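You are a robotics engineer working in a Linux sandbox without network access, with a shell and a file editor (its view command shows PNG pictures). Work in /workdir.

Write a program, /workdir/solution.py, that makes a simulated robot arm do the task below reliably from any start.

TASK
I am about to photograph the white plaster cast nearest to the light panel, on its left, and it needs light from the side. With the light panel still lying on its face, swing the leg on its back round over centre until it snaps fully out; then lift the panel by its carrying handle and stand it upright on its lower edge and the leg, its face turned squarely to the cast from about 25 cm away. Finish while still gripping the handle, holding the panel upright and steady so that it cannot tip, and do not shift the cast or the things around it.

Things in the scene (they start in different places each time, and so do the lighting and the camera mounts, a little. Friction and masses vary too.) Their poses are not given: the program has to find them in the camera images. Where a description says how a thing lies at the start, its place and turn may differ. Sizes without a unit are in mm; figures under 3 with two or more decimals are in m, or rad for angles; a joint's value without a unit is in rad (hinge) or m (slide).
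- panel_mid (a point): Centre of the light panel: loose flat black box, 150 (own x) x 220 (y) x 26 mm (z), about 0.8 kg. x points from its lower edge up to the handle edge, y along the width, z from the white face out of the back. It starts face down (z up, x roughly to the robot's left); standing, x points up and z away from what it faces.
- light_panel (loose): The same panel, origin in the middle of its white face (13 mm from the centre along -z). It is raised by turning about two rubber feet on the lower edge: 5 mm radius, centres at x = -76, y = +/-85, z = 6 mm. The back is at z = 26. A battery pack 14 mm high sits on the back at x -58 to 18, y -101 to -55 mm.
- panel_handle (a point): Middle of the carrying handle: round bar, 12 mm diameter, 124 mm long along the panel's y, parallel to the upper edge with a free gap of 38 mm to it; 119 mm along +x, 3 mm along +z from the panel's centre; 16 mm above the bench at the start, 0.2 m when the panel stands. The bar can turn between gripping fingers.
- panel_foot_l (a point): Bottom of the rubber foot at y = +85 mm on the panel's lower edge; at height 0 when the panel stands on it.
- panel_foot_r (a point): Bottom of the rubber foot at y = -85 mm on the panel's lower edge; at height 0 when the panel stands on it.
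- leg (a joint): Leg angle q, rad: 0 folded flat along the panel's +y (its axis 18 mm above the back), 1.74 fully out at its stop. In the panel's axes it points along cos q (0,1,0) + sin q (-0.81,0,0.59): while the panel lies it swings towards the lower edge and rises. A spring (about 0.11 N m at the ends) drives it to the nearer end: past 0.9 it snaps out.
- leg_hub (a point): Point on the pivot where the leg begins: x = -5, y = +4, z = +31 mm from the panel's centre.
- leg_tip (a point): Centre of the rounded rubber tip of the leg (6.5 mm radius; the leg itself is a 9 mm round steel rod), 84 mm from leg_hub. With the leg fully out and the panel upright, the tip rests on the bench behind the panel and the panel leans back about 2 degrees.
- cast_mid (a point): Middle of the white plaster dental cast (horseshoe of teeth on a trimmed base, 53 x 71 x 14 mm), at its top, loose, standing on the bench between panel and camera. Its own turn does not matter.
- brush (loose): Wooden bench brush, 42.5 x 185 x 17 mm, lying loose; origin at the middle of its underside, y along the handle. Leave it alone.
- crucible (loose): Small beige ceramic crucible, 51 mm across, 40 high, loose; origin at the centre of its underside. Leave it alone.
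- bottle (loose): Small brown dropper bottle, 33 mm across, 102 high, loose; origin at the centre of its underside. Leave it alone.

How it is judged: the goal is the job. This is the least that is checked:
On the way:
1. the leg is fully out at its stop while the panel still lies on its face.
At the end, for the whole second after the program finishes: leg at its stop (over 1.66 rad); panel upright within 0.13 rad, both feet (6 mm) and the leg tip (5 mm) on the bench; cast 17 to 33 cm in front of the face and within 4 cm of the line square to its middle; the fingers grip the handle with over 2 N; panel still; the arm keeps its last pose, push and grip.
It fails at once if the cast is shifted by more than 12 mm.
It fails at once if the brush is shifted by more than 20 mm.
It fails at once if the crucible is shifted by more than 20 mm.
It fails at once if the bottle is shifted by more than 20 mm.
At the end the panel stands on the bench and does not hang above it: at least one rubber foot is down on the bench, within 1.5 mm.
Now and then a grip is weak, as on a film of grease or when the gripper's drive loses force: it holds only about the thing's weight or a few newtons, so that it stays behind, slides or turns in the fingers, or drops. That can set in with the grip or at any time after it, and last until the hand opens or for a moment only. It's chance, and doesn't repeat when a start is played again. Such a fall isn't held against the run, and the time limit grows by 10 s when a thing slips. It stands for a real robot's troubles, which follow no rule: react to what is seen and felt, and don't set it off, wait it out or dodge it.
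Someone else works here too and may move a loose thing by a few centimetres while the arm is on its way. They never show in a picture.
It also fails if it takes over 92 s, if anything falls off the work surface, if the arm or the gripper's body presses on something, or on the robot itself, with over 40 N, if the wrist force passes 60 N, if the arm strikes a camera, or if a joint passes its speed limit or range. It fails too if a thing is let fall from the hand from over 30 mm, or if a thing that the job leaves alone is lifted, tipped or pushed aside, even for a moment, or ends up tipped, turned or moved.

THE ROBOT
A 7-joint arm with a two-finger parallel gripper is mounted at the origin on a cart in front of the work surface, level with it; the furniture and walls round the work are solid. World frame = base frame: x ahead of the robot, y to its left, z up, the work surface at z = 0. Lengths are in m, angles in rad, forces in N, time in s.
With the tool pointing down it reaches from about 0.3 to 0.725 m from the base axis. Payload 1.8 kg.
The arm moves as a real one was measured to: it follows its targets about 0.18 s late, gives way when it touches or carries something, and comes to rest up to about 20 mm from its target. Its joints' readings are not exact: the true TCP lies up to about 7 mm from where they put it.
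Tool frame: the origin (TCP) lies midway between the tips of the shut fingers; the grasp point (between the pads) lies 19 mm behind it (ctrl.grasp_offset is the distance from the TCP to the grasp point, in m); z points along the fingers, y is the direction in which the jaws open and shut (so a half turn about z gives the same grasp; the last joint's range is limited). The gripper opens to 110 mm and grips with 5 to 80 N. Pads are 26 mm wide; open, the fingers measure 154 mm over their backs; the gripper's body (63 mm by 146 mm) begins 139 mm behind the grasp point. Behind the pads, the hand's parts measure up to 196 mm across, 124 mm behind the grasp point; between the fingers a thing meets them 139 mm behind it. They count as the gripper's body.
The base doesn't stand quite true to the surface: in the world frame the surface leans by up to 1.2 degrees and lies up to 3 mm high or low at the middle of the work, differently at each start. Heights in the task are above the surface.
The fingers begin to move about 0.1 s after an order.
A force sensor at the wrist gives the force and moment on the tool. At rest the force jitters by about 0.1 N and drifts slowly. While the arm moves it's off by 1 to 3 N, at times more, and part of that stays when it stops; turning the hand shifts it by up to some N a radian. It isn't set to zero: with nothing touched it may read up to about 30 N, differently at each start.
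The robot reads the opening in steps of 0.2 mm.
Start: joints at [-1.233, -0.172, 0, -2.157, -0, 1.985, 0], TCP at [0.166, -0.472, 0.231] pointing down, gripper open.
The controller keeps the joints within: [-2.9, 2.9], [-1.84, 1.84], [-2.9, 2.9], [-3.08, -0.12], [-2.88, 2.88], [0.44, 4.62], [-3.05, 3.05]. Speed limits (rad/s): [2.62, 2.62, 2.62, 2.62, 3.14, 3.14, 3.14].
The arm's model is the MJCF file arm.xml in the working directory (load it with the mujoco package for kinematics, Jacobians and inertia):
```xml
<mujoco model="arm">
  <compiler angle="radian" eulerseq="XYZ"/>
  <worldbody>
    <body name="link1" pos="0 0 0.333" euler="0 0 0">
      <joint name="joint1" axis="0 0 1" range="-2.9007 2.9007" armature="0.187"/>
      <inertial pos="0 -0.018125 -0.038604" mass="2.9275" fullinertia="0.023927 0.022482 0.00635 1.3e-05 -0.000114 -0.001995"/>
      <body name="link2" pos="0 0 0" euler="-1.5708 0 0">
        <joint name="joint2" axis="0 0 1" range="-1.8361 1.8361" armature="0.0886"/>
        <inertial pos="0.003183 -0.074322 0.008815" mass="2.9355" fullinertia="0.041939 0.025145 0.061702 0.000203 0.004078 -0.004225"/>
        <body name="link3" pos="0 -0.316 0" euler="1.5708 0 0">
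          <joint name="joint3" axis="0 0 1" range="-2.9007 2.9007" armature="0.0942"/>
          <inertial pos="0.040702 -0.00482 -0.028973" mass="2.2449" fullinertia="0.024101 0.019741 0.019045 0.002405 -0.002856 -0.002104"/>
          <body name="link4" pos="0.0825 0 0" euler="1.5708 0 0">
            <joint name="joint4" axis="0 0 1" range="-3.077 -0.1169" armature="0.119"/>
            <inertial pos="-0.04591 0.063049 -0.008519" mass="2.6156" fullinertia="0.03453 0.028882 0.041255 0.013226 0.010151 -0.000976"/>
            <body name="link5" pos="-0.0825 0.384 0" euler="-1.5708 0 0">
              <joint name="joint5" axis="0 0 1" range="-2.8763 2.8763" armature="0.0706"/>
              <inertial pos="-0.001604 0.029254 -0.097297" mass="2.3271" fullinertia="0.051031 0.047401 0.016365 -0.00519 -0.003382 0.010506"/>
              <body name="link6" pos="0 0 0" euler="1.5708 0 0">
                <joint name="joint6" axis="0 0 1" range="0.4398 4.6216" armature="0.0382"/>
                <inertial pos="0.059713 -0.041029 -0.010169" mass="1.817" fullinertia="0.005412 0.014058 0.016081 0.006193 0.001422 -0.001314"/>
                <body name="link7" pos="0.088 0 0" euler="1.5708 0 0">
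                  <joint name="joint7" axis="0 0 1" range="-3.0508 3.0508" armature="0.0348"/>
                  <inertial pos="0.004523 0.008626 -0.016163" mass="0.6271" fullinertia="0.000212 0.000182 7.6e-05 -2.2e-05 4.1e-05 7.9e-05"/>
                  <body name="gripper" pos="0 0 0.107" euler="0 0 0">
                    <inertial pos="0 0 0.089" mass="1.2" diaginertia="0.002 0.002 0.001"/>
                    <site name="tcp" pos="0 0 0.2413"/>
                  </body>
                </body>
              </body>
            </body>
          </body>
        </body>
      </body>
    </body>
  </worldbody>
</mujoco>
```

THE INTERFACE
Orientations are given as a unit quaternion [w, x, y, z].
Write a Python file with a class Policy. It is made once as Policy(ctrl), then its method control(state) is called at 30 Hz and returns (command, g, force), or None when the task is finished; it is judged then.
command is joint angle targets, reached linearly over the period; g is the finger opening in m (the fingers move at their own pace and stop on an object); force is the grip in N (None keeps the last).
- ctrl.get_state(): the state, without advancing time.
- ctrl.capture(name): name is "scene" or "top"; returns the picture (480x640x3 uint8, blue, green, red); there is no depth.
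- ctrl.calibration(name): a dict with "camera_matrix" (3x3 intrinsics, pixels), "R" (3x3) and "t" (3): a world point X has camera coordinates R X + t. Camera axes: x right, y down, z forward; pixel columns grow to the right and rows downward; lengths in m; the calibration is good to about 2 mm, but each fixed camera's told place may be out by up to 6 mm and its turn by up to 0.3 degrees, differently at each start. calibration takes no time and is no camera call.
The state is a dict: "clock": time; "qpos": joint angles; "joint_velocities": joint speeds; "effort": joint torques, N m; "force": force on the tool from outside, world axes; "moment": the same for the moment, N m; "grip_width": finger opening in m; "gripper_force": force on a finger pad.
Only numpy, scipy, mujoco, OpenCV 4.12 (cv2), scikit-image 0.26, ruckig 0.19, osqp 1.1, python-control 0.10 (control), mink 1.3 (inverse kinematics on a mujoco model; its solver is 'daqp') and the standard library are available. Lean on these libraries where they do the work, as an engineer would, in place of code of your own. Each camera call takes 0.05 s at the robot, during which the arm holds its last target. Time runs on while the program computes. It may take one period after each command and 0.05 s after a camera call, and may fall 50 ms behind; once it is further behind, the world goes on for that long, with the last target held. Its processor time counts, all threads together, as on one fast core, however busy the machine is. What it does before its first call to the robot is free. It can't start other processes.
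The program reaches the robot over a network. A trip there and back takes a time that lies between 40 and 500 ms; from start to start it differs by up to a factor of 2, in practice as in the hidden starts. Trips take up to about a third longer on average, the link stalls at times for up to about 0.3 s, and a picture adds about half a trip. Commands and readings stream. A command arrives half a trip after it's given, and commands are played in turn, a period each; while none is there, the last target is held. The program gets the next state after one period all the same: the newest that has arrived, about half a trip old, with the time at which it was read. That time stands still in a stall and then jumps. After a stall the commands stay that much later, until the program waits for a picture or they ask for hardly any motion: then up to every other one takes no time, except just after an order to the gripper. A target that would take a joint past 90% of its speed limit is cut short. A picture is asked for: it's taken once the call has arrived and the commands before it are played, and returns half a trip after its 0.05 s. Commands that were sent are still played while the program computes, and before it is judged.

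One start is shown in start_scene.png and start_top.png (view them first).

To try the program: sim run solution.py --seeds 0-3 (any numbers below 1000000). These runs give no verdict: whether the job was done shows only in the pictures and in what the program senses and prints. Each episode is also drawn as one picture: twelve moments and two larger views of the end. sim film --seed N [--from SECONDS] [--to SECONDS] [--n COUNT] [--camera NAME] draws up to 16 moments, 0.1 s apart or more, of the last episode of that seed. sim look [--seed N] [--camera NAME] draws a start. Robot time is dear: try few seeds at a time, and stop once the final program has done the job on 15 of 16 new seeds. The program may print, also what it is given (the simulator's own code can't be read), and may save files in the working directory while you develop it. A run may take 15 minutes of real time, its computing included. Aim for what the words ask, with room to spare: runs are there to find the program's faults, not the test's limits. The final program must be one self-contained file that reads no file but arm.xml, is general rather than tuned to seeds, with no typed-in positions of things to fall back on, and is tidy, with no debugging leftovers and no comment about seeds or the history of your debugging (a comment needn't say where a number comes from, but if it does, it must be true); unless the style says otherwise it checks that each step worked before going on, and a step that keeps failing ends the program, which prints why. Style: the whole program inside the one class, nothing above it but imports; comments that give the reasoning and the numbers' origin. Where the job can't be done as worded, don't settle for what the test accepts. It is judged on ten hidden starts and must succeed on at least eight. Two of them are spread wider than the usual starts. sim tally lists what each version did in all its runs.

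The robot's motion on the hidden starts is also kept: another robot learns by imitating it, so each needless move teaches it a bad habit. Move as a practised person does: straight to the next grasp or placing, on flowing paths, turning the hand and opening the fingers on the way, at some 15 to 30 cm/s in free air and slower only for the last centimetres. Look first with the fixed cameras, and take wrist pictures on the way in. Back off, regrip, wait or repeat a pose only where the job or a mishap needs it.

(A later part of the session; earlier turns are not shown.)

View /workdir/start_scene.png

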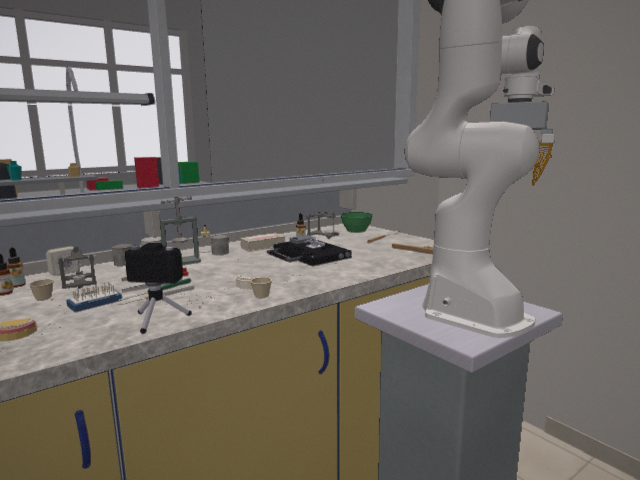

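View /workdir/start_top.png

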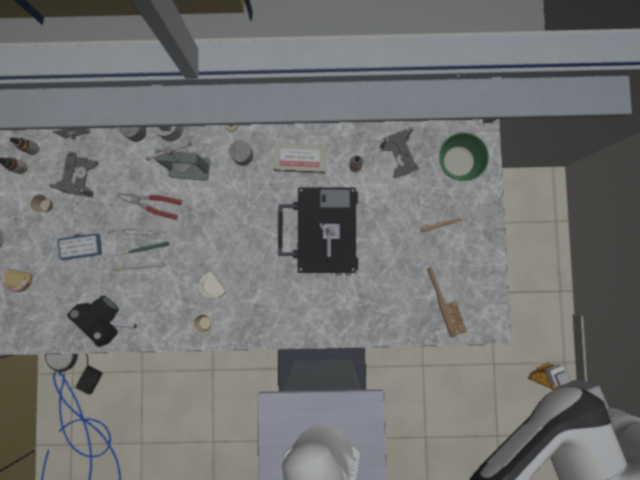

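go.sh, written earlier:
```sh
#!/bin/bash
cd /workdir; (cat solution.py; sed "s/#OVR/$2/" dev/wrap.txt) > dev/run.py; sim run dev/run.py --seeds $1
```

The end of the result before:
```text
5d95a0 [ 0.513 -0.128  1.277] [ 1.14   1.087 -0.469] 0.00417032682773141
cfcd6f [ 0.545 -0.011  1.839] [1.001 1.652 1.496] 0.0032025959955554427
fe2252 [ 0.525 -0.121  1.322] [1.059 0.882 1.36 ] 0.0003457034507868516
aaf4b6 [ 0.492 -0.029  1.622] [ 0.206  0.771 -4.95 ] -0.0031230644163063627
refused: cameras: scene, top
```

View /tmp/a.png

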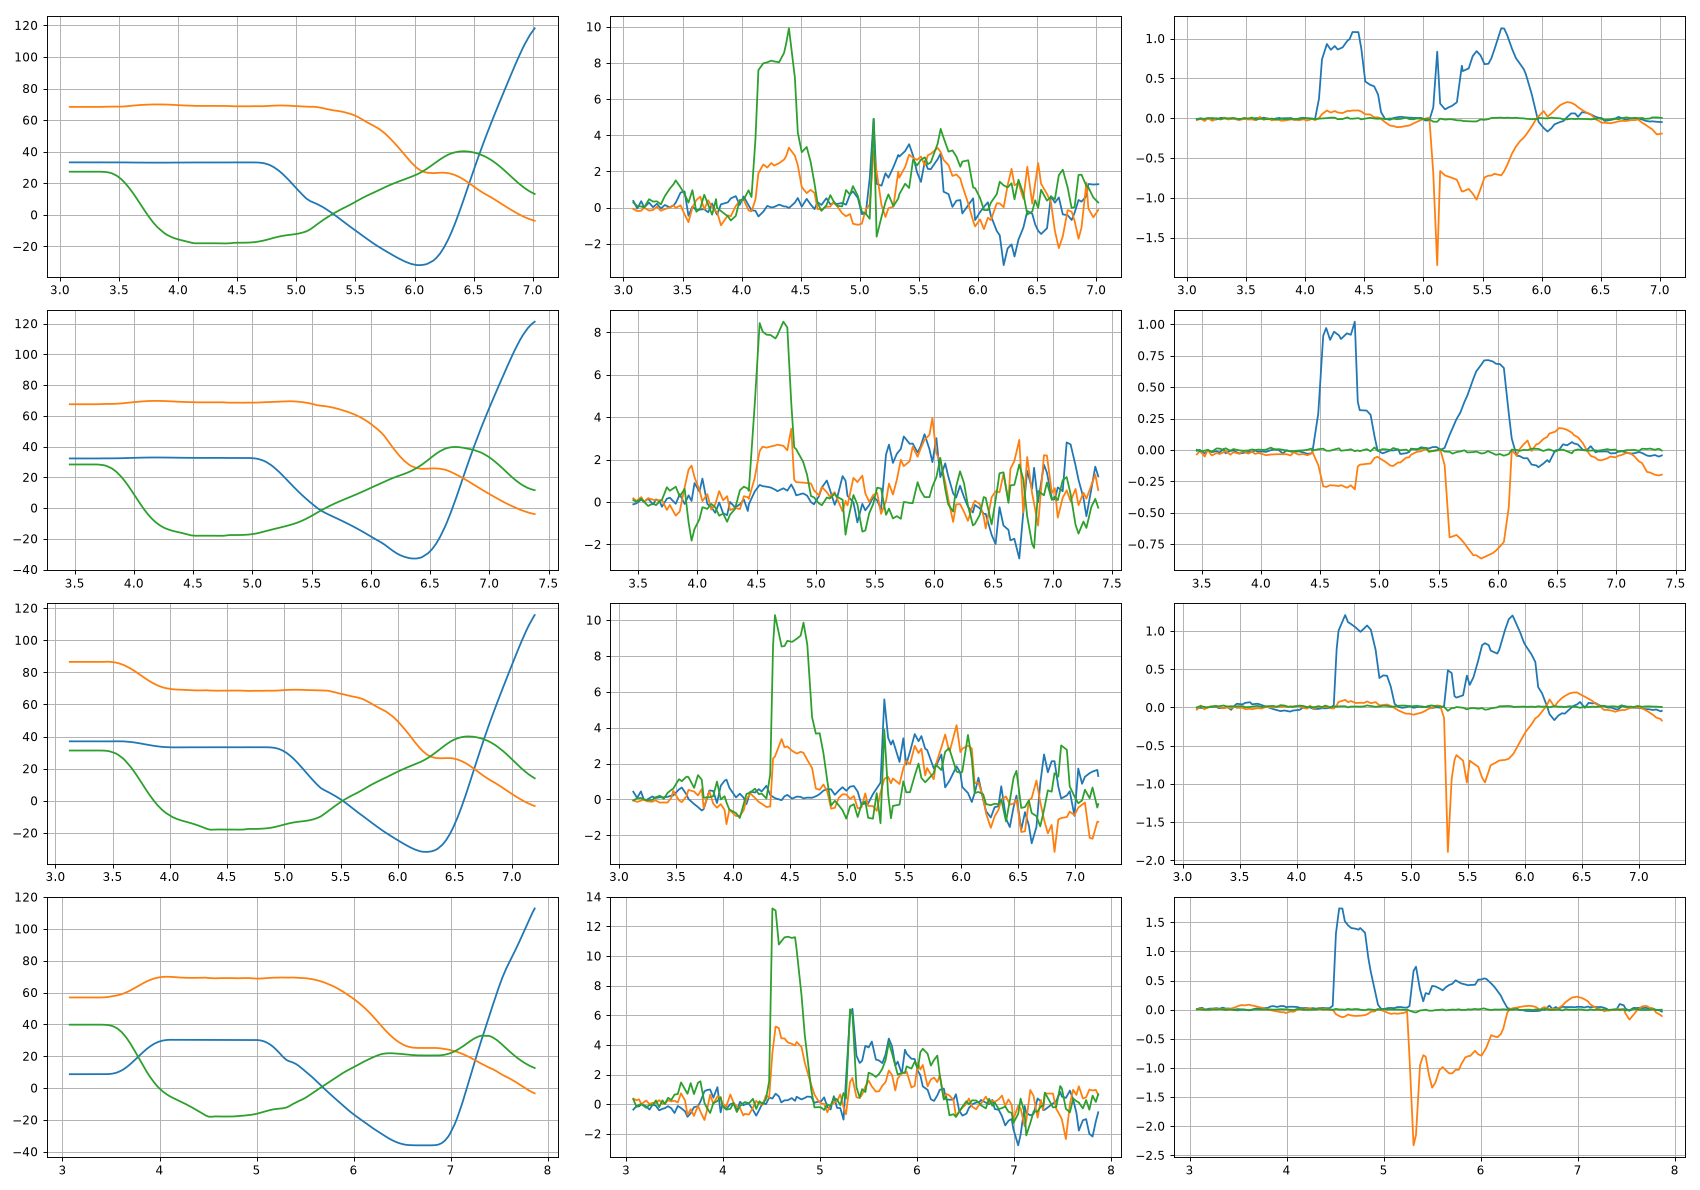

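```bash
cd /workdir; python3 - <<'E'
s=open('solution.py').read()
def rep(a,b,n=1):
    global s
    assert s.count(a)>=1,a
    s=s.replace(a,b)
def between(a,b,new):
    global s
    i=s.index(a); j=s.index(b,i); s=s[:i]+new+s[j:]
rep('''The hand points down throughout. Its shut fingertips sweep the leg over centre; it then takes
    the handle, raises the panel about its feet, carries it just above the bench, sets it on its
    feet and leans it back until the leg is felt to bear.''','''The shut fingertips sweep the leg over centre. The hand then takes the handle from above,
    raises the panel about its feet, carries it just above the bench, sets it on its feet and
    leans it back until the leg is felt to bear.''')
between("    BAR_DEPTH =","    CARRYING_GRIP",'''    BAR_ROLL = 0.003                # per radian that it turns, the bar rolls about this far down the pads
    TURNING_GRIP = 24.0             # light enough for the bar to turn without the feet skidding
''')
rep("        self.cast = None\n","        self.miss = 0.0             # how much further along its x the arm finds the panel than the camera\n        self.cast = None\n")
between("    def swing_leg","    def path_to_handle",'''    def swing_leg(self, panel):
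        """Put the shut fingertips down beside the folded leg, sweep it over centre and go on to the handle."""
        # With the tips leading, the finger's tapered back is a ramp on which the rising leg slides
        # freely. Held upright it would wedge the leg down.
        lean = np.radians(20)
        beside = np.array([0.026, 0.073, self.THICK])   # room for the fingertips and 20 mm of error
        hover = self.place(panel, beside + [0, 0, 0.05])
        via = hover + 0.25 * (self.aim[:3] - hover) + [0, 0, 0.03]
        yield from self.glide([(self.way(via, panel[2], lean=0.75 * lean), 0.28),
                               (self.way(hover, panel[2], lean=lean), 0.22)])
        yield from self.look_again()

        # The leg lies only 18 mm above the back, so the back's height is found by touch.
        def touching():
            return self.wrench()[0, 2] > 5

        path = [(self.way_at(beside + [0, 0, height], lean=lean), speed) for height, speed in ((0.013, 0.12), (-0.016, 0.028))]
        touched = (yield from self.glide(path, touching)) or (yield from self.hold(1.2, touching))
        if not touched or self.tcp[2] > self.THICK + 0.016:
            print("The fingertips did not come down on the panel's back.")
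            self.miss += 0.006      # away from the leg, the only thing they can have met
            yield from self.glide([(self.way_at(beside + [0, 0, 0.05], lean=lean), 0.12)])
            return
        self.bench = self.tcp[2] - self.THICK - 0.001   # leaning, the tip's edge is a little below the TCP

        # The tips follow the leg round to well past the 0.9 rad at which the spring takes over.
        # They rise later than it does, so that it cannot slip out under them if it is met late.
        path = [(self.way_at(beside + [0, 0, 0.006], lean=lean), 0.1)]
        for angle in np.linspace(0, 1.35, 12):
            tips = self.leg_point(angle, 0.062) + [0.005, 0.007, -0.022]
            tips[2] = max(tips[2], self.THICK + 0.006)
            path.append((self.way_at(tips, lean=lean, push=1.5), 0.08))
        path.append((self.way_at([-0.035, 0.035, 0.082], lean=0.8 * lean), 0.12))

        # Where the leg is first felt tells how far the camera and the arm disagree.
        met = []

        def note_contact():
            axes = self.panel_axes(self.panel[2])
            x, _, z = (self.tcp - self.place(self.panel, self.HUB)) @ axes
            if z > -0.015 and -self.wrench()[1] @ axes[:, 1] > 0.3:
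                met.append(x)

        yield from self.glide(path + self.path_to_handle(path[-1][0]), note_contact)
        print("DBG met", met[:1], self.bench)
        if met:
            self.miss = np.clip(met[0] - 0.001, -0.012, 0.012)

''')
between("        shift = 0.0\n","    def close_on_bar",'''        for _ in range(self.TRIES):
            path = self.path_to_handle(self.aim)
            if np.linalg.norm(path[-1][0][:3] - self.aim[:3]) > 0.025:
                yield from self.glide(path)
            yield from self.look_again()
            if not self.leg_is_out():
                trouble = "the leg is not out"
                print("The leg is not out; sweeping it again.")
                yield from self.swing_leg(self.panel)
                continue
            # The tips go right down to the bench, to get the low bar as deep between the pads as it will go.
            tips = self.HANDLE * [1, 1, 0]
            yield from self.glide([(self.way_at(tips + [0, 0, 0.036], opening=self.OPENING), 0.12),
                                   (self.way_at(tips, opening=self.OPENING), 0.055)])
            held = yield from self.close_on_bar()
            height = self.tcp[2] - self.bench
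            print("DBG grip", height, (self.tcp - self.aim[:3]) @ self.panel_axes(self.panel[2]), self.wrench() @ self.panel_axes(self.panel[2]))
            if held and height < 0.008:
                self.panel = self.pose_in_hand(0.0)
                return
            trouble = "the fingers do not get round the handle"
            print("The fingers did not get round the handle; trying again.")
            if height > 0.014:
                # The inner fingertip came down on the panel (26 mm high) or on the bar (22 mm).
                self.miss += 0.01 if height > 0.024 else -0.01
            else:
                self.bench += height - 0.002
            yield from self.glide([(self.way(self.aim[:3], self.aim[3], opening=self.OPENING), 0.1)])
        raise self.Stop(f"{trouble} after {self.TRIES} tries")

''')
rep('np.pi / 2, self.state["grip_width"])','np.pi / 2, opening=self.state["grip_width"])')
rep("self.way(self.tcp, self.aim[3], self.OPENING)","self.way(self.tcp, self.aim[3], opening=self.OPENING)")
rep("opening=path[-1][0][4]","opening=path[-1][0][5]")
rep('''        path += [(self.way_held(goal, tilt, grip=self.CARRYING_GRIP, lift=self.WEIGHT), 0.04),
                 (self.way_held(goal, tilt, lift=-self.PRESS), 0.04)]
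''','''        path.append((self.way_held(goal, tilt, lift=self.WEIGHT / 2), 0.035))
''')
between("        near = self.way_held(self.panel, self.STANDING, lift","        if self.lost():",'''        pressed = self.way(self.aim[:3] + 0.008 * back, self.aim[3], lift=-self.PRESS)
        beyond = self.way_held(self.panel, self.STANDING, lift=-self.PRESS)
        beyond[:3] += 0.06 * back
        felt = yield from self.glide([(pressed, 0.025), (beyond, 0.035)], stopped, blend=0.3)
''')
rep('''        yield from self.glide([(self.way(self.tcp, self.aim[3], lift=-self.PRESS, push=1.5), 0.1)], blend=0.3)
''','''        for aim in np.linspace(self.aim, self.way(self.tcp, self.aim[3], lift=-self.PRESS, push=1.5), 8):
            yield self.command(aim, moving=False)
''')
rep('''            if (yield from self.close_on_bar()):
                yield from self.glide([(self.way(self.tcp, self.aim[3], lift=-self.PRESS), 0.05)], blend=0.3)
                if (yield from self.lean_back()):
                    yield from self.hold(0.8)
                    if self.grip_is_firm():
                        return True
''','''            if (yield from self.close_on_bar()) and (yield from self.lean_back()) and self.grip_is_firm():
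                return True
''')
between("    def way(self","        q, tool, flange",'''    def way(self, position, yaw, lean=0.0, opening=0.0, grip=TURNING_GRIP, lift=0.0, push=0.0):
        """A waypoint. The jaws open along `yaw`, and the hand leans that way above its tips.

        It exerts the force `lift` upwards and `push` horizontally against `yaw`.
        """
        return np.r_[position, yaw, lean, opening, grip, lift, push]

    def way_at(self, point, **hand):
        """Waypoint with the fingertips at a point of the lying panel."""
        return self.way(self.place(self.panel, np.add(point, [self.miss, 0, 0])), self.panel[2], **hand)

    def way_held(self, pose, tilt, **hand):
        """Waypoint with the fingers on the handle of the tilted panel."""
        depth = self.HANDLE[2] - 0.001 - self.BAR_ROLL * tilt
        return self.way(self.place(pose, self.HANDLE, tilt) - [0, 0, depth], pose[2], **hand)

    def command(self, aim, moving=True):
        """The command that brings the hand to the waypoint `aim`, or only changes its push if not `moving`."""
        yaw, lean, opening, grip, lift, push = aim[3:]
        want = self.panel_axes(yaw, -lean) @ np.array([[0, -1, 0], [-1, 0, 0], [0, 0, -1]])
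''')
rep("qd, inertial = (q - self.q) / self.DT,","qd, inertial = moving * (q - self.q) / self.DT,")
rep("[-push * np.cos(aim[3]), -push * np.sin(aim[3]), lift]","[-push * np.cos(yaw), -push * np.sin(yaw), lift]")
rep("[0.9, 0.15, 100, 40, 40]    # per second: yaw, opening","[0.9, 0.6, 0.15, 100, 40, 40]   # per second: yaw, lean, opening")
rep("score[row, column] > 0.1 ","score[row, column] > 0.13 ")
open('solution.py','w').write(s)
w=open('dev/wrap.txt').read()
w=w.replace("    def control(s,st):","""    def grip_is_firm(s):
        R=s.panel_axes(s.panel[2]); r=Base.grip_is_firm(s)
        print('DBG firm',r,'depth',round(s.place(s.panel,s.HANDLE,s.STANDING)[2]-s.tcp[2],4),'drift',(s.tcp-s.aim[:3])@R,'W',(s.wrench()@R).ravel().round(2),s.state['gripper_force'],s.state['grip_width']); return r
    def control(s,st):""")
open('dev/wrap.txt','w').write(w)
E
dev/go.sh 1,3,4,5 ; python3 dev/sw.py cfcd6f aaf4b6 c2170a 3707f5
```

View /tmp/a.png

```text
seed 1: ran (17.25 s, 0.35 s of it while the program computed)
  peaks (forces smoothed over 0.04 s; joint_speed as a share of its limit): {'wrist_N': 11.52, 'joint_speed': 0.32}
  printed:
    DBG met [np.float64(-0.0045037950526244635)] 0.0025111578921467566
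    DBG grip 0.0004960742056133198 [-0.0037 -0.001   0.0005] [[-0.9005  0.0507  1.3666]
     [ 0.0369  0.3651 -0.0336]]
    DBG firm True depth 0.0096 drift [0.0004 0.0002 0.    ] W [ 1.19  0.25  8.14  0.24 -0.89 -0.1 ] 24.007216058671474 0.009000000000000001
    The cast is 25.1 cm in front of the face, 0.9 cm off its axis.
    Done: the panel stands on its feet and leg, facing the cast, and the handle is held.
    log cfcd6f
seed 3: ran (17.3 s, 0.28 s of it while the program computed)
  peaks (forces smoothed over 0.04 s; joint_speed as a share of its limit): {'wrist_N': 14.96, 'joint_speed': 0.32}; upsets: ['light_panel was moved 25 mm at 1.8 s']
  printed:
    DBG met [np.float64(0.010353009419034461)] -0.003582101709118826
    DBG grip 0.003376700255000922 [-0.0028 -0.0018  0.0034] [[-0.9032  0.3619  2.4917]
     [ 0.0728  0.2322 -0.0788]]
    DBG firm True depth 0.0088 drift [ 0.0004  0.0002 -0.0001] W [ 2.99  1.51 10.95  0.29 -1.15 -0.07] 24.00724556297064 0.009000000000000001
    The cast is 25.2 cm in front of the face, 0.9 cm off its axis.
    Done: the panel stands on its feet and leg, facing the cast, and the handle is held.
    log aaf4b6
seed 4: ran (19.39 s, 0.35 s of it while the program computed)
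  peaks (forces smoothed over 0.04 s; joint_speed as a share of its limit): {'wrist_N': 16.69, 'joint_speed': 0.3}
  printed:
    DBG met [np.float64(0.002065582511015748)] 0.0055971799259977
    DBG grip 8.896864751770355e-05 [-0.0042 -0.0019  0.0001] [[-1.1589  0.1907  1.7252]
     [ 0.1564  0.5375 -0.1072]]
    DBG firm False depth 0.0038 drift [-0.0013 -0.0018  0.0008] W [ 2.34  3.49 10.77  1.32 -0.98 -0.03] 23.999237045645714 0.0075
    The grip on the upright panel is not firm; taking a fresh one.
    DBG firm True depth 0.0153 drift [-0.0043  0.0014  0.0009] W [ 6.56  1.04  7.17  0.3  -1.93  0.01] 24.02772517318226 0.0075
    The cast is 22.6 cm in front of the face, 1.5 cm off its axis.
    Done: the panel stands on its feet and leg, facing the cast, and the handle is held.
    log c2170a
seed 5: ran (17.99 s, 0.25 s of it while the program computed)
  peaks (forces smoothed over 0.04 s; joint_speed as a share of its limit): {'wrist_N': 12.75, 'joint_speed': 0.32}
  printed:
    DBG met [np.float64(0.005524207898480979)] 0.0009317168905565139
    DBG grip 0.0030596803623751693 [-0.0031 -0.0022  0.0031] [[-1.4101  1.4867  3.7965]
     [ 0.4506  0.5193 -0.0759]]
    DBG firm True depth 0.0114 drift [ 0.0004  0.0005 -0.    ] W [ 1.74  4.76  9.05  0.32 -0.93  0.1 ] 24.001515582203865 0.009000000000000001
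    The cast is 25.5 cm in front of the face, 0.6 cm off its axis.
    Done: the panel stands on its feet and leg, facing the cast, and the handle is held.
    log 3707f5
seed 1 drawn, picture: /workdir/pics/film_17_1.png
seed 3 drawn, picture: /workdir/pics/film_17_3.png
seed 4 drawn, picture: /workdir/pics/film_17_4.png
seed 5 drawn, picture: /workdir/pics/film_17_5.png
4 run
cfcd6f [ 0.546 -0.01   1.837] [ 0.484  0.258 -0.651] 0.0025111578921467566
aaf4b6 [ 0.492 -0.028  1.619] [0.234 0.017 4.83 ] -0.003582101709118826
c2170a [ 0.533 -0.113  1.314] [ 0.568 -0.632 24.705] 0.0055971799259977
3707f5 [ 0.519 -0.027  1.436] [ 0.263  0.085 -1.126] 0.0009317168905565139
```

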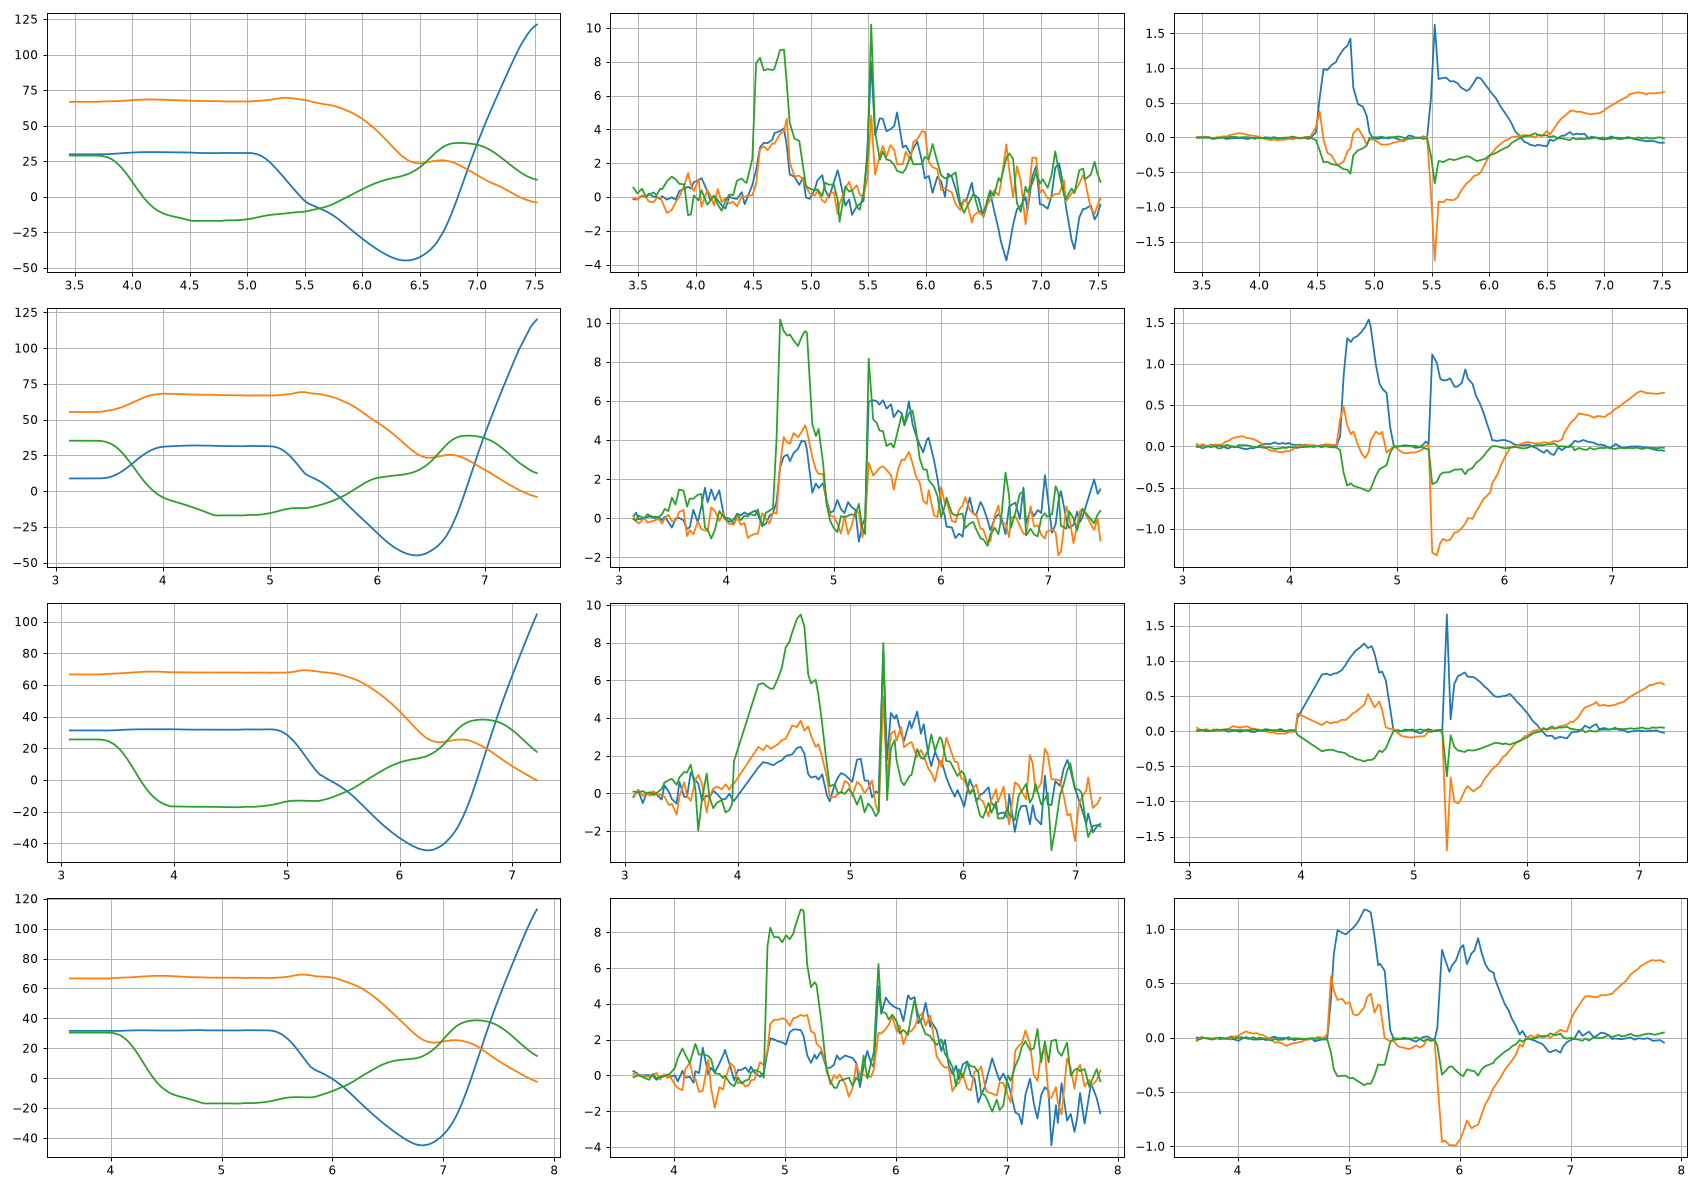

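```bash
cd /workdir; sed -i "s/\[80\]/[np.argmax(t>d['pics'][2][2]['clock'])]/g" dev/pl.py; python3 dev/pl.py c2170a; sim film --seed 4 --from 9.5 --to 19 --n 16
```

View /tmp/a.png

```text
delay 0.225 [0.13, 2.96, 7.59, 15.27]
picture: /workdir/pics/part_0_4.png
```

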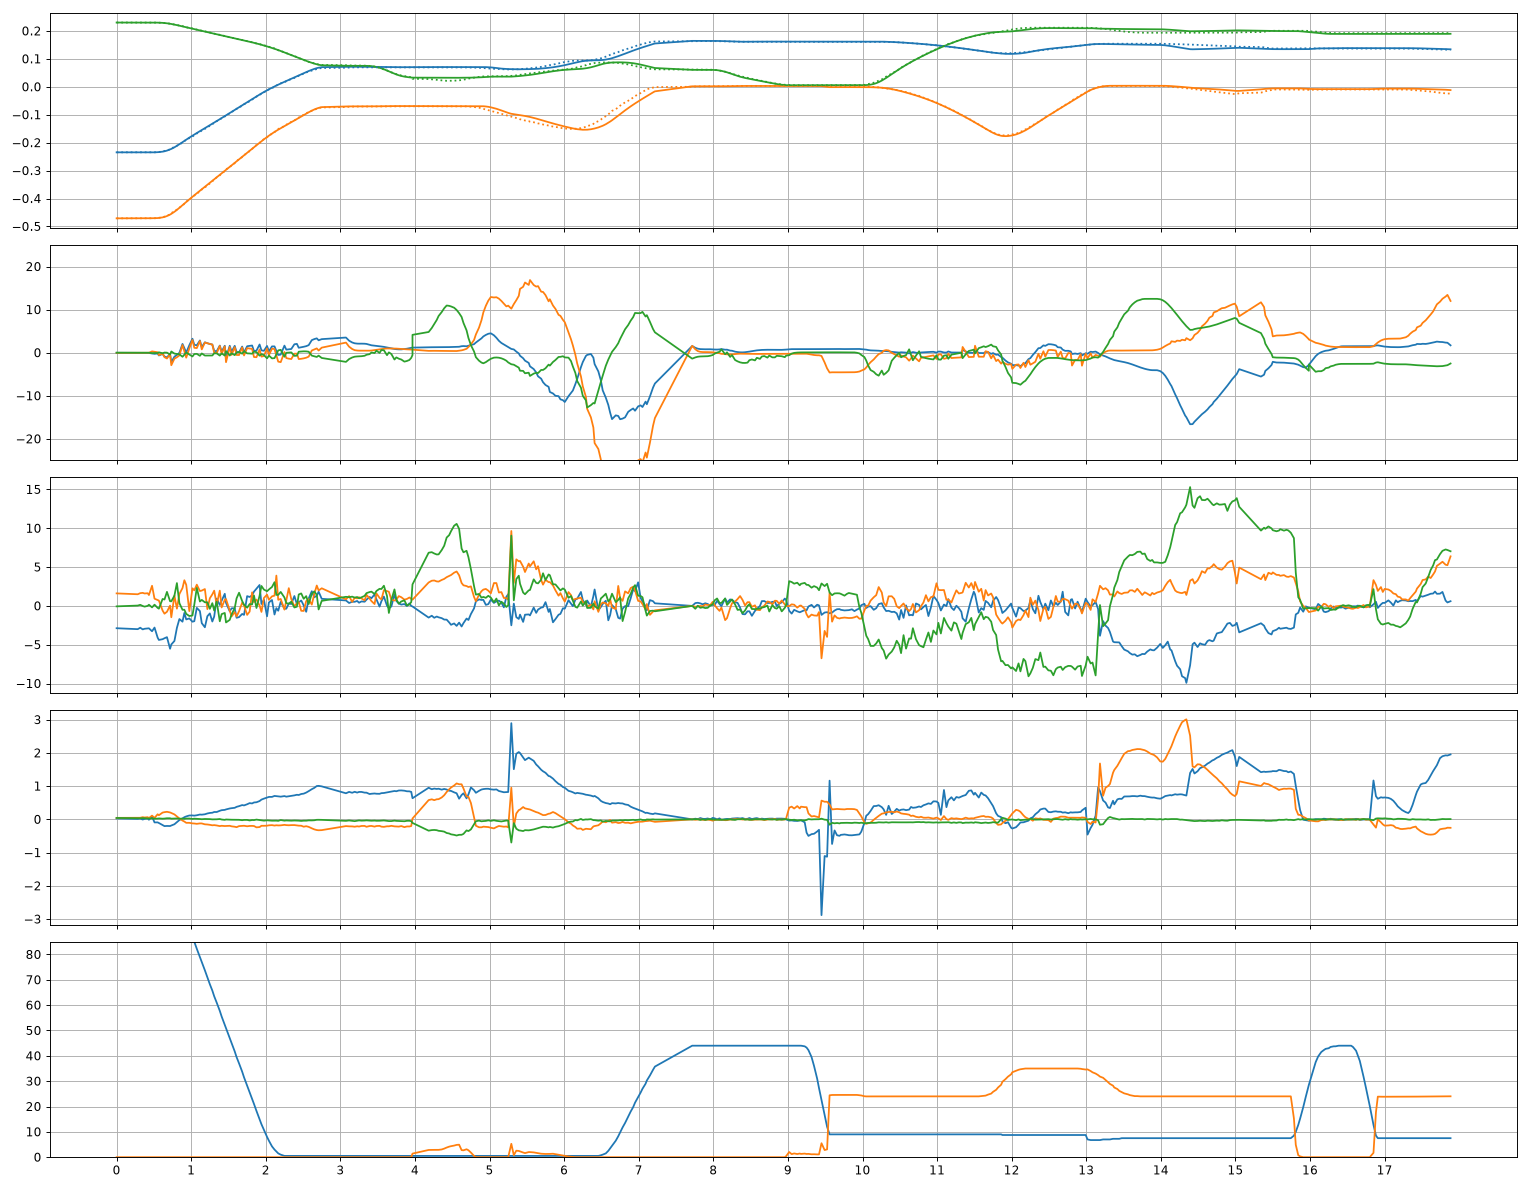

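```bash
cd /workdir; python3 - <<'E'
import sys; sys.path[:0]=['.','dev']
from tv import *
for k in '5d95a0 cfcd6f fe2252 aaf4b6 c2170a 3707f5'.split():
    d=pickle.load(open(f'dev/data/r_{k}.pkl','rb')); p=Policy(C(d['cal'])); t0=d['pics'][2][2]['clock']
    W=lambda st:np.array([st['force'],st['moment']])@p.kinematics(st['qpos'])[1]
    z=np.mean([W(l[0]) for l in d['log'] if t0+.1<l[0]['clock']<t0+.45],0)
    h=[W(l[0])-z for l in d['log'] if l[0]['clock']>t0 and (W(l[0])-z)[0,2]>6.5]
    print(k,len(h),np.median(h,0).ravel(),'zero err',(W(d['pics'][2][2])-z).ravel())
E
python3 - <<'E'
s=open('/workdir/solution.py').read()
def rep(a,b,n=1):
    global s
    assert s.count(a)>=1,a
    s=s.replace(a,b)
def between(a,b,new):
    global s
    i=s.index(a); j=s.index(b,i); s=s[:i]+new+s[j:]
between("    # The panel is carried leaning","    CARRY_HEIGHT",'''    # The panel leaves the bench while the leg tip is still 17 mm up, clear of a brush lying behind
    # it, and is carried leaning a little forward so that the feet always land before the leg.
    LIFT_OFF, CARRIED = np.radians(80), np.radians(85)
''')
rep("    BAR_ROLL = 0.003 ","    GRASP = HANDLE + [0, -0.006, 0] # over the centre of mass, which the battery draws to one side\n    BAR_ROLL = 0.005 ")
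rep("CARRYING_GRIP = 35.0","CARRYING_GRIP = 45.0")
rep("    NEAREST, FARTHEST = 0.3, 0.69   # working range; the bench begins some 4 cm before it","    NEAREST, FARTHEST = 0.3, 0.725  # the wrist's working range; the bench begins some 4 cm before it")
rep('''        # With the tips leading, the finger's tapered back is a ramp on which the rising leg slides
        # freely. Held upright it would wedge the leg down.''','''        # With the tips leading, the finger's tapered back does not overhang the rising leg.''')
rep("met[0] - 0.001, -0.012, 0.012)","met[0] - 0.005, -0.012, 0.012)  # felt at about 5 mm when they agree")
rep("tips = self.HANDLE * [1, 1, 0]","tips = self.GRASP * [1, 1, 0]")
rep("self.way_at(self.HANDLE + [0, 0, 0.04]","self.way_at(self.GRASP + [0, 0, 0.04]")
rep("                self.panel = self.pose_in_hand(0.0)","                self.follow = 0.0\n                self.panel = self.pose_in_hand(0.0)")
rep("        self.cast = None\n","        self.follow = 0.0           # how far the hand turns with the panel as it is raised\n        self.cast = None\n")
between("    def stand_up","    # ------------------------------------------------------------------ geometry",'''    def stand_up(self):
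        """Raise the gripped panel and stand it before the cast. False if it fell on its face."""
        # A turning bar rolls towards the fingertips, so for the second half of the rise the hand
        # turns with the panel, as far as the arm's reach allows.
        goal = self.choose_place()
        for self.follow in np.radians(np.arange(45, -1, -5)):
            if self.within_reach(self.panel) and self.within_reach(goal):
                break
        # The hand bears about half the weight at first, and less as the panel comes over its feet.
        arc = [(self.way_held(self.panel, share * self.LIFT_OFF, lift=4.5 - 2 * share, push=0.8 * share), 0.17)
               for share in np.linspace(0.03, 1, 24)]
        seated = yield from self.set_down(arc, goal, self.CARRIED)

        for _ in range(self.TRIES + 1):
            if not seated:
                if not (yield from self.regrip()):
                    return False
                seated = not self.lost() and (yield from self.lean_back())
            self.look(standing=True)
            seated = seated and self.grip_is_firm()
            if seated:
                face = self.place(self.panel, [0, 0, 0], self.STANDING)
                ahead, aside, _ = (np.r_[self.cast, 0] - face) @ self.panel_axes(self.panel[2])
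                print(f"The cast is {ahead * 100:.1f} cm in front of the face, {abs(aside) * 100:.1f} cm off its axis.")
                if abs(ahead - self.DISTANCE) < 0.045 and abs(aside) < 0.02:
                    return True
                seated = yield from self.set_down([], self.choose_place(), self.STANDING)
        raise self.Stop("the panel will not stand firmly and square to the cast")

    def set_down(self, path, goal, tilt):
        """Go on from `path`: lift the panel, carry it to `goal` and stand it there. True once the leg bears."""
        start = self.panel
        for pose, speed in ((start, 0.1), (goal, 0.17)):
            way = self.way_held(pose, tilt, grip=self.CARRYING_GRIP, lift=self.WEIGHT)
            way[2] += self.CARRY_HEIGHT
            path = path + [(way, speed)]
        path.append((self.way_held(goal, tilt, grip=self.CARRYING_GRIP, lift=self.WEIGHT / 2), 0.04))

        # Turning the hand shifts the force sensor's zero. A hanging panel pulls straight down,
        # so any sideways reading then is that shift.
        hanging = []

        def dropped():
            force = self.wrench()[0]
            if force[2] < -0.6 * self.WEIGHT and np.linalg.norm(self.tcp - way[:3]) < 0.03:
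                hanging.append(force * [1, 1, 0])
            return self.lost()

        if (yield from self.glide(path, dropped)):
            # The feet are where they started unless the hand had already got to the top of the arc.
            if self.tcp[2] > self.way_held(start, self.LIFT_OFF)[2]:
                self.panel = self.pose_in_hand(tilt)
            return False
        print("DBG hang", len(hanging), hanging and np.median(hanging, axis=0), np.degrees(self.follow))
        if hanging:
            self.wrench_zero[0] += np.median(hanging, axis=0) @ self.tool_axes
        self.panel = goal
        return (yield from self.lean_back())

    def lean_back(self):
        """Lean the panel back on its feet until the leg bears, and hold it there."""
        ahead = self.panel_axes(self.panel[2])[:, 0]

        # Pressed down, the panel takes about 2 N at the handle to turn on its feet, but would
        # take over 6 N to tip back over its leg.
        def stopped():
            return self.lost() or self.wrench()[0] @ ahead > 4.5

        pressed = self.way(self.aim[:3] - 0.006 * ahead, *self.aim[3:5], lift=-self.PRESS)
        beyond = self.way(self.aim[:3] - 0.08 * ahead, *self.aim[3:5], lift=-self.PRESS)
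        felt = yield from self.glide([(pressed, 0.02), (beyond, 0.03)], stopped, blend=0.3)
        if self.lost():
            return False
        self.panel = self.pose_in_hand(self.STANDING)
        # A slight push towards the leg shares the load between it and the feet.
        for aim in np.linspace(self.aim, self.way(self.tcp, *self.aim[3:5], lift=-self.PRESS, push=1.5), 8):
            yield self.command(aim, moving=False)
        return felt

    def pose_in_hand(self, tilt):
        """Pose of the panel whose handle is in the fingers at this tilt. The bar lies along the tool's x."""
        pose = np.array([0, 0, np.arctan2(self.tool_axes[0, 0], -self.tool_axes[1, 0])])
        pose[:2] = self.tcp[:2] - self.way_held(pose, tilt)[:2]
        return pose

    def grip_is_firm(self):
        """The bar is squeezed at standing height, the bench bears the push, and the hand has stayed put."""
        return (not self.lost() and self.state["gripper_force"] > self.TURNING_GRIP / 2
                and abs(self.tcp[2] - self.way_held(self.panel, self.STANDING)[2]) < 0.01
                and self.wrench()[0, 2] > 2 and np.linalg.norm(self.tcp - self.aim[:3]) < 0.006)

    def regrip(self):
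        """Take a fresh grip on a panel that is still upright. False if it has fallen."""
        if self.lost():
            yield from self.hold(0.4)   # about as long as the panel takes to topple
            if not self.find_standing_panel():
                return False
            # From straight above and with the jaws wide, it matters little where exactly it landed.
            self.follow, opening = 0.0, 0.08
            above = self.way_held(self.panel, self.STANDING, opening=opening)
            above[2] += 0.035
            path = [(self.way([*self.aim[:2], above[2]], *self.aim[3:5]), 0.12), (above, 0.15)]
        else:
            opening = self.OPENING
            path = [(self.way(self.tcp, *self.aim[3:5]), 0.1), (self.way(self.tcp, *self.aim[3:5], opening), 0.1)]
        print("The upright panel is not held firmly; taking a fresh grip.")
        down = self.way_held(self.panel, self.STANDING, opening=opening)
        down[:3] -= 0.008 * self.panel_axes(down[3], -down[4])[:, 2]    # deeper than the bench allowed
        yield from self.glide(path + [(down, 0.06)])
        yield from self.close_on_bar()
        yield from self.settle()
        return True

''')
rep('''        # A slight push towards the leg shares the load between it and the feet.
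        for aim in np.linspace(self.aim, self.way(self.tcp, *self.aim[3:5], lift=-self.PRESS, push=1.5), 8):
            yield self.command(aim, moving=False)
        return felt
''','''        # A slight push towards the leg shares the load between it and the feet.
        yield from self.settle(lift=-self.PRESS, push=1.5)
        return felt

    def settle(self, **force):
        """Leave the hand where it is, exerting just this force."""
        for aim in np.linspace(self.aim, self.way(self.tcp, *self.aim[3:5], **force), 8):
            yield self.command(aim, moving=False)
''')
rep('''            path = [(self.way(self.tcp, *self.aim[3:5]), 0.1), (self.way(self.tcp, *self.aim[3:5], opening), 0.1)]''','''            yield from self.settle()
            path = [(self.way(self.tcp, *self.aim[3:5], opening), 0.1)]''')
rep("and abs(self.tcp[2] - self.way_held(self.panel, self.STANDING)[2]) < 0.01","and -0.016 < self.tcp[2] - self.way_held(self.panel, self.STANDING)[2] < 0.009")
between("    def way_held","    def command",'''    def way_held(self, pose, tilt, **hand):
        """Waypoint with the fingers on the handle of the tilted panel."""
        turned = np.clip(tilt - self.CARRIED + self.follow, 0, self.follow)
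        depth = self.HANDLE[2] - 0.001 - self.BAR_ROLL * (tilt - turned)
        tips = self.place(pose, self.GRASP, tilt) - depth * self.panel_axes(pose[2], turned)[:, 2]
        return self.way(tips, pose[2], -turned, **hand)

    def within_reach(self, pose):
        """Whether the wrist, 0.348 behind the fingertips, is in range with the panel standing here."""
        wrist = self.way_held(pose, self.STANDING)[:3] + 0.348 * self.panel_axes(pose[2], self.follow)[:, 2]
        return np.hypot(*wrist[:2]) < self.FARTHEST

''')
rep("np.hypot(*centre[:2]) > self.FARTHEST","not self.within_reach(pose)")
rep("[0.9, 0.6, 0.15,","[0.9, 0.75, 0.15,")
rep("pose, self.wrenches[-1]","pose, self.wrenches[-1].copy()")
open('/workdir/solution.py','w').write(s)
w=open('/workdir/dev/wrap.txt').read()
w=w.replace("round(s.place(s.panel,s.HANDLE,s.STANDING)[2]-s.tcp[2],4)","round((s.place(s.panel,s.HANDLE,s.STANDING)[2]-s.tcp[2])/np.cos(s.follow),4)")
open('/workdir/dev/wrap.txt','w').write(w)
E
dev/go.sh 4,6,7; python3 dev/pl.py c2170a
```

View /tmp/a.png

```text
5d95a0 38 [-0.45  -0.272  8.288  0.219  0.007 -0.005] zero err [-0.143 -0.109  0.242 -0.003  0.008  0.009]
cfcd6f 35 [-0.222  0.752  8.61   0.195 -0.095  0.015] zero err [-0.164  0.145  0.041 -0.012 -0.018 -0.005]
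fe2252 53 [ 0.257 -0.247  7.623  0.233 -0.011 -0.   ] zero err [ 0.017 -0.174 -0.021  0.001 -0.019 -0.009]
aaf4b6 31 [ 0.268  0.241  8.547  0.191  0.045 -0.004] zero err [ 0.089 -0.218 -0.062  0.023 -0.012 -0.003]
c2170a 39 [-0.031  0.297  7.801  0.119 -0.09  -0.002] zero err [-0.347  0.521  0.09  -0.021 -0.047 -0.001]
3707f5 35 [-2.855  0.199  8.574  0.194 -0.162 -0.11 ] zero err [ 0.139  0.263  0.003 -0.018  0.024 -0.008]
seed 4: ran (18.14 s, 0.38 s of it while the program computed)
  peaks (forces smoothed over 0.04 s; joint_speed as a share of its limit): {'wrist_N': 9.86, 'joint_speed': 0.34}
  printed:
    DBG met [np.float64(0.0023659111978798133)] 0.005619737907831682
    DBG grip 5.3717843706199524e-05 [-0.002  -0.0013  0.0001] [[-0.3252  0.1583  1.7285]
     [ 0.0661  0.1341 -0.0442]]
    DBG hang 16 [-0.7372 -1.161   0.    ] 45.0
    DBG firm True depth 0.0142 drift [-0.0025 -0.0006 -0.0008] W [ 2.26 -2.58  5.82 -0.44 -1.06 -0.46] 24.00028707459569 0.009000000000000001
    The cast is 27.5 cm in front of the face, 1.0 cm off its axis.
    Done: the panel stands on its feet and leg, facing the cast, and the handle is held.
    log c2170a
seed 6: ran (17.77 s, 0.27 s of it while the program computed)
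  peaks (forces smoothed over 0.04 s; joint_speed as a share of its limit): {'wrist_N': 10.03, 'joint_speed': 0.33}
  printed:
    DBG met [np.float64(0.00640837265111063)] 0.005111458687352019
    DBG grip 0.0003534452127344793 [-0.0013 -0.0011  0.0004] [[-0.2921  0.3279  1.2821]
     [ 0.0527  0.1532 -0.0608]]
    DBG hang 15 [-0.3777  3.2564  0.    ] 45.0
    DBG firm True depth 0.0145 drift [-0.0054  0.0012 -0.0001] W [ 2.71 -2.62  6.84 -0.39 -1.2  -0.65] 24.00800971314311 0.009000000000000001
    The cast is 26.4 cm in front of the face, 0.0 cm off its axis.
    Done: the panel stands on its feet and leg, facing the cast, and the handle is held.
    log 338c26
seed 7: ran (23.55 s, 0.23 s of it while the program computed)
  peaks (forces smoothed over 0.04 s; joint_speed as a share of its limit): {'wrist_N': 11.26, 'joint_speed': 0.35}
  printed:
    DBG met [np.float64(0.005993728488393072)] 0.0002917591808376781
    DBG grip 0.003660211160878421 [ 0.0001 -0.0014  0.0037] [[ 0.2637  0.5527  2.8228]
     [ 0.1074 -0.1428 -0.0763]]
    DBG hang 0 [] 45.0
    The upright panel is not held firmly; taking a fresh grip.
    DBG firm True depth 0.022 drift [-0.0011  0.0016 -0.    ] W [ 3.09 -0.86  6.97 -0.56 -1.16  0.01] 24.011615397030255 0.009000000000000001
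    The cast is 28.5 cm in front of the face, 0.8 cm off its axis.
    Done: the panel stands on its feet and leg, facing the cast, and the handle is held.
    log f34d80
seed 4 drawn, picture: /workdir/pics/film_20_4.png
seed 6 drawn, picture: /workdir/pics/film_20_6.png
seed 7 drawn, picture: /workdir/pics/film_20_7.png
3 run
delay 0.225 [0.13, 3.02, 7.62, 16.74]
```

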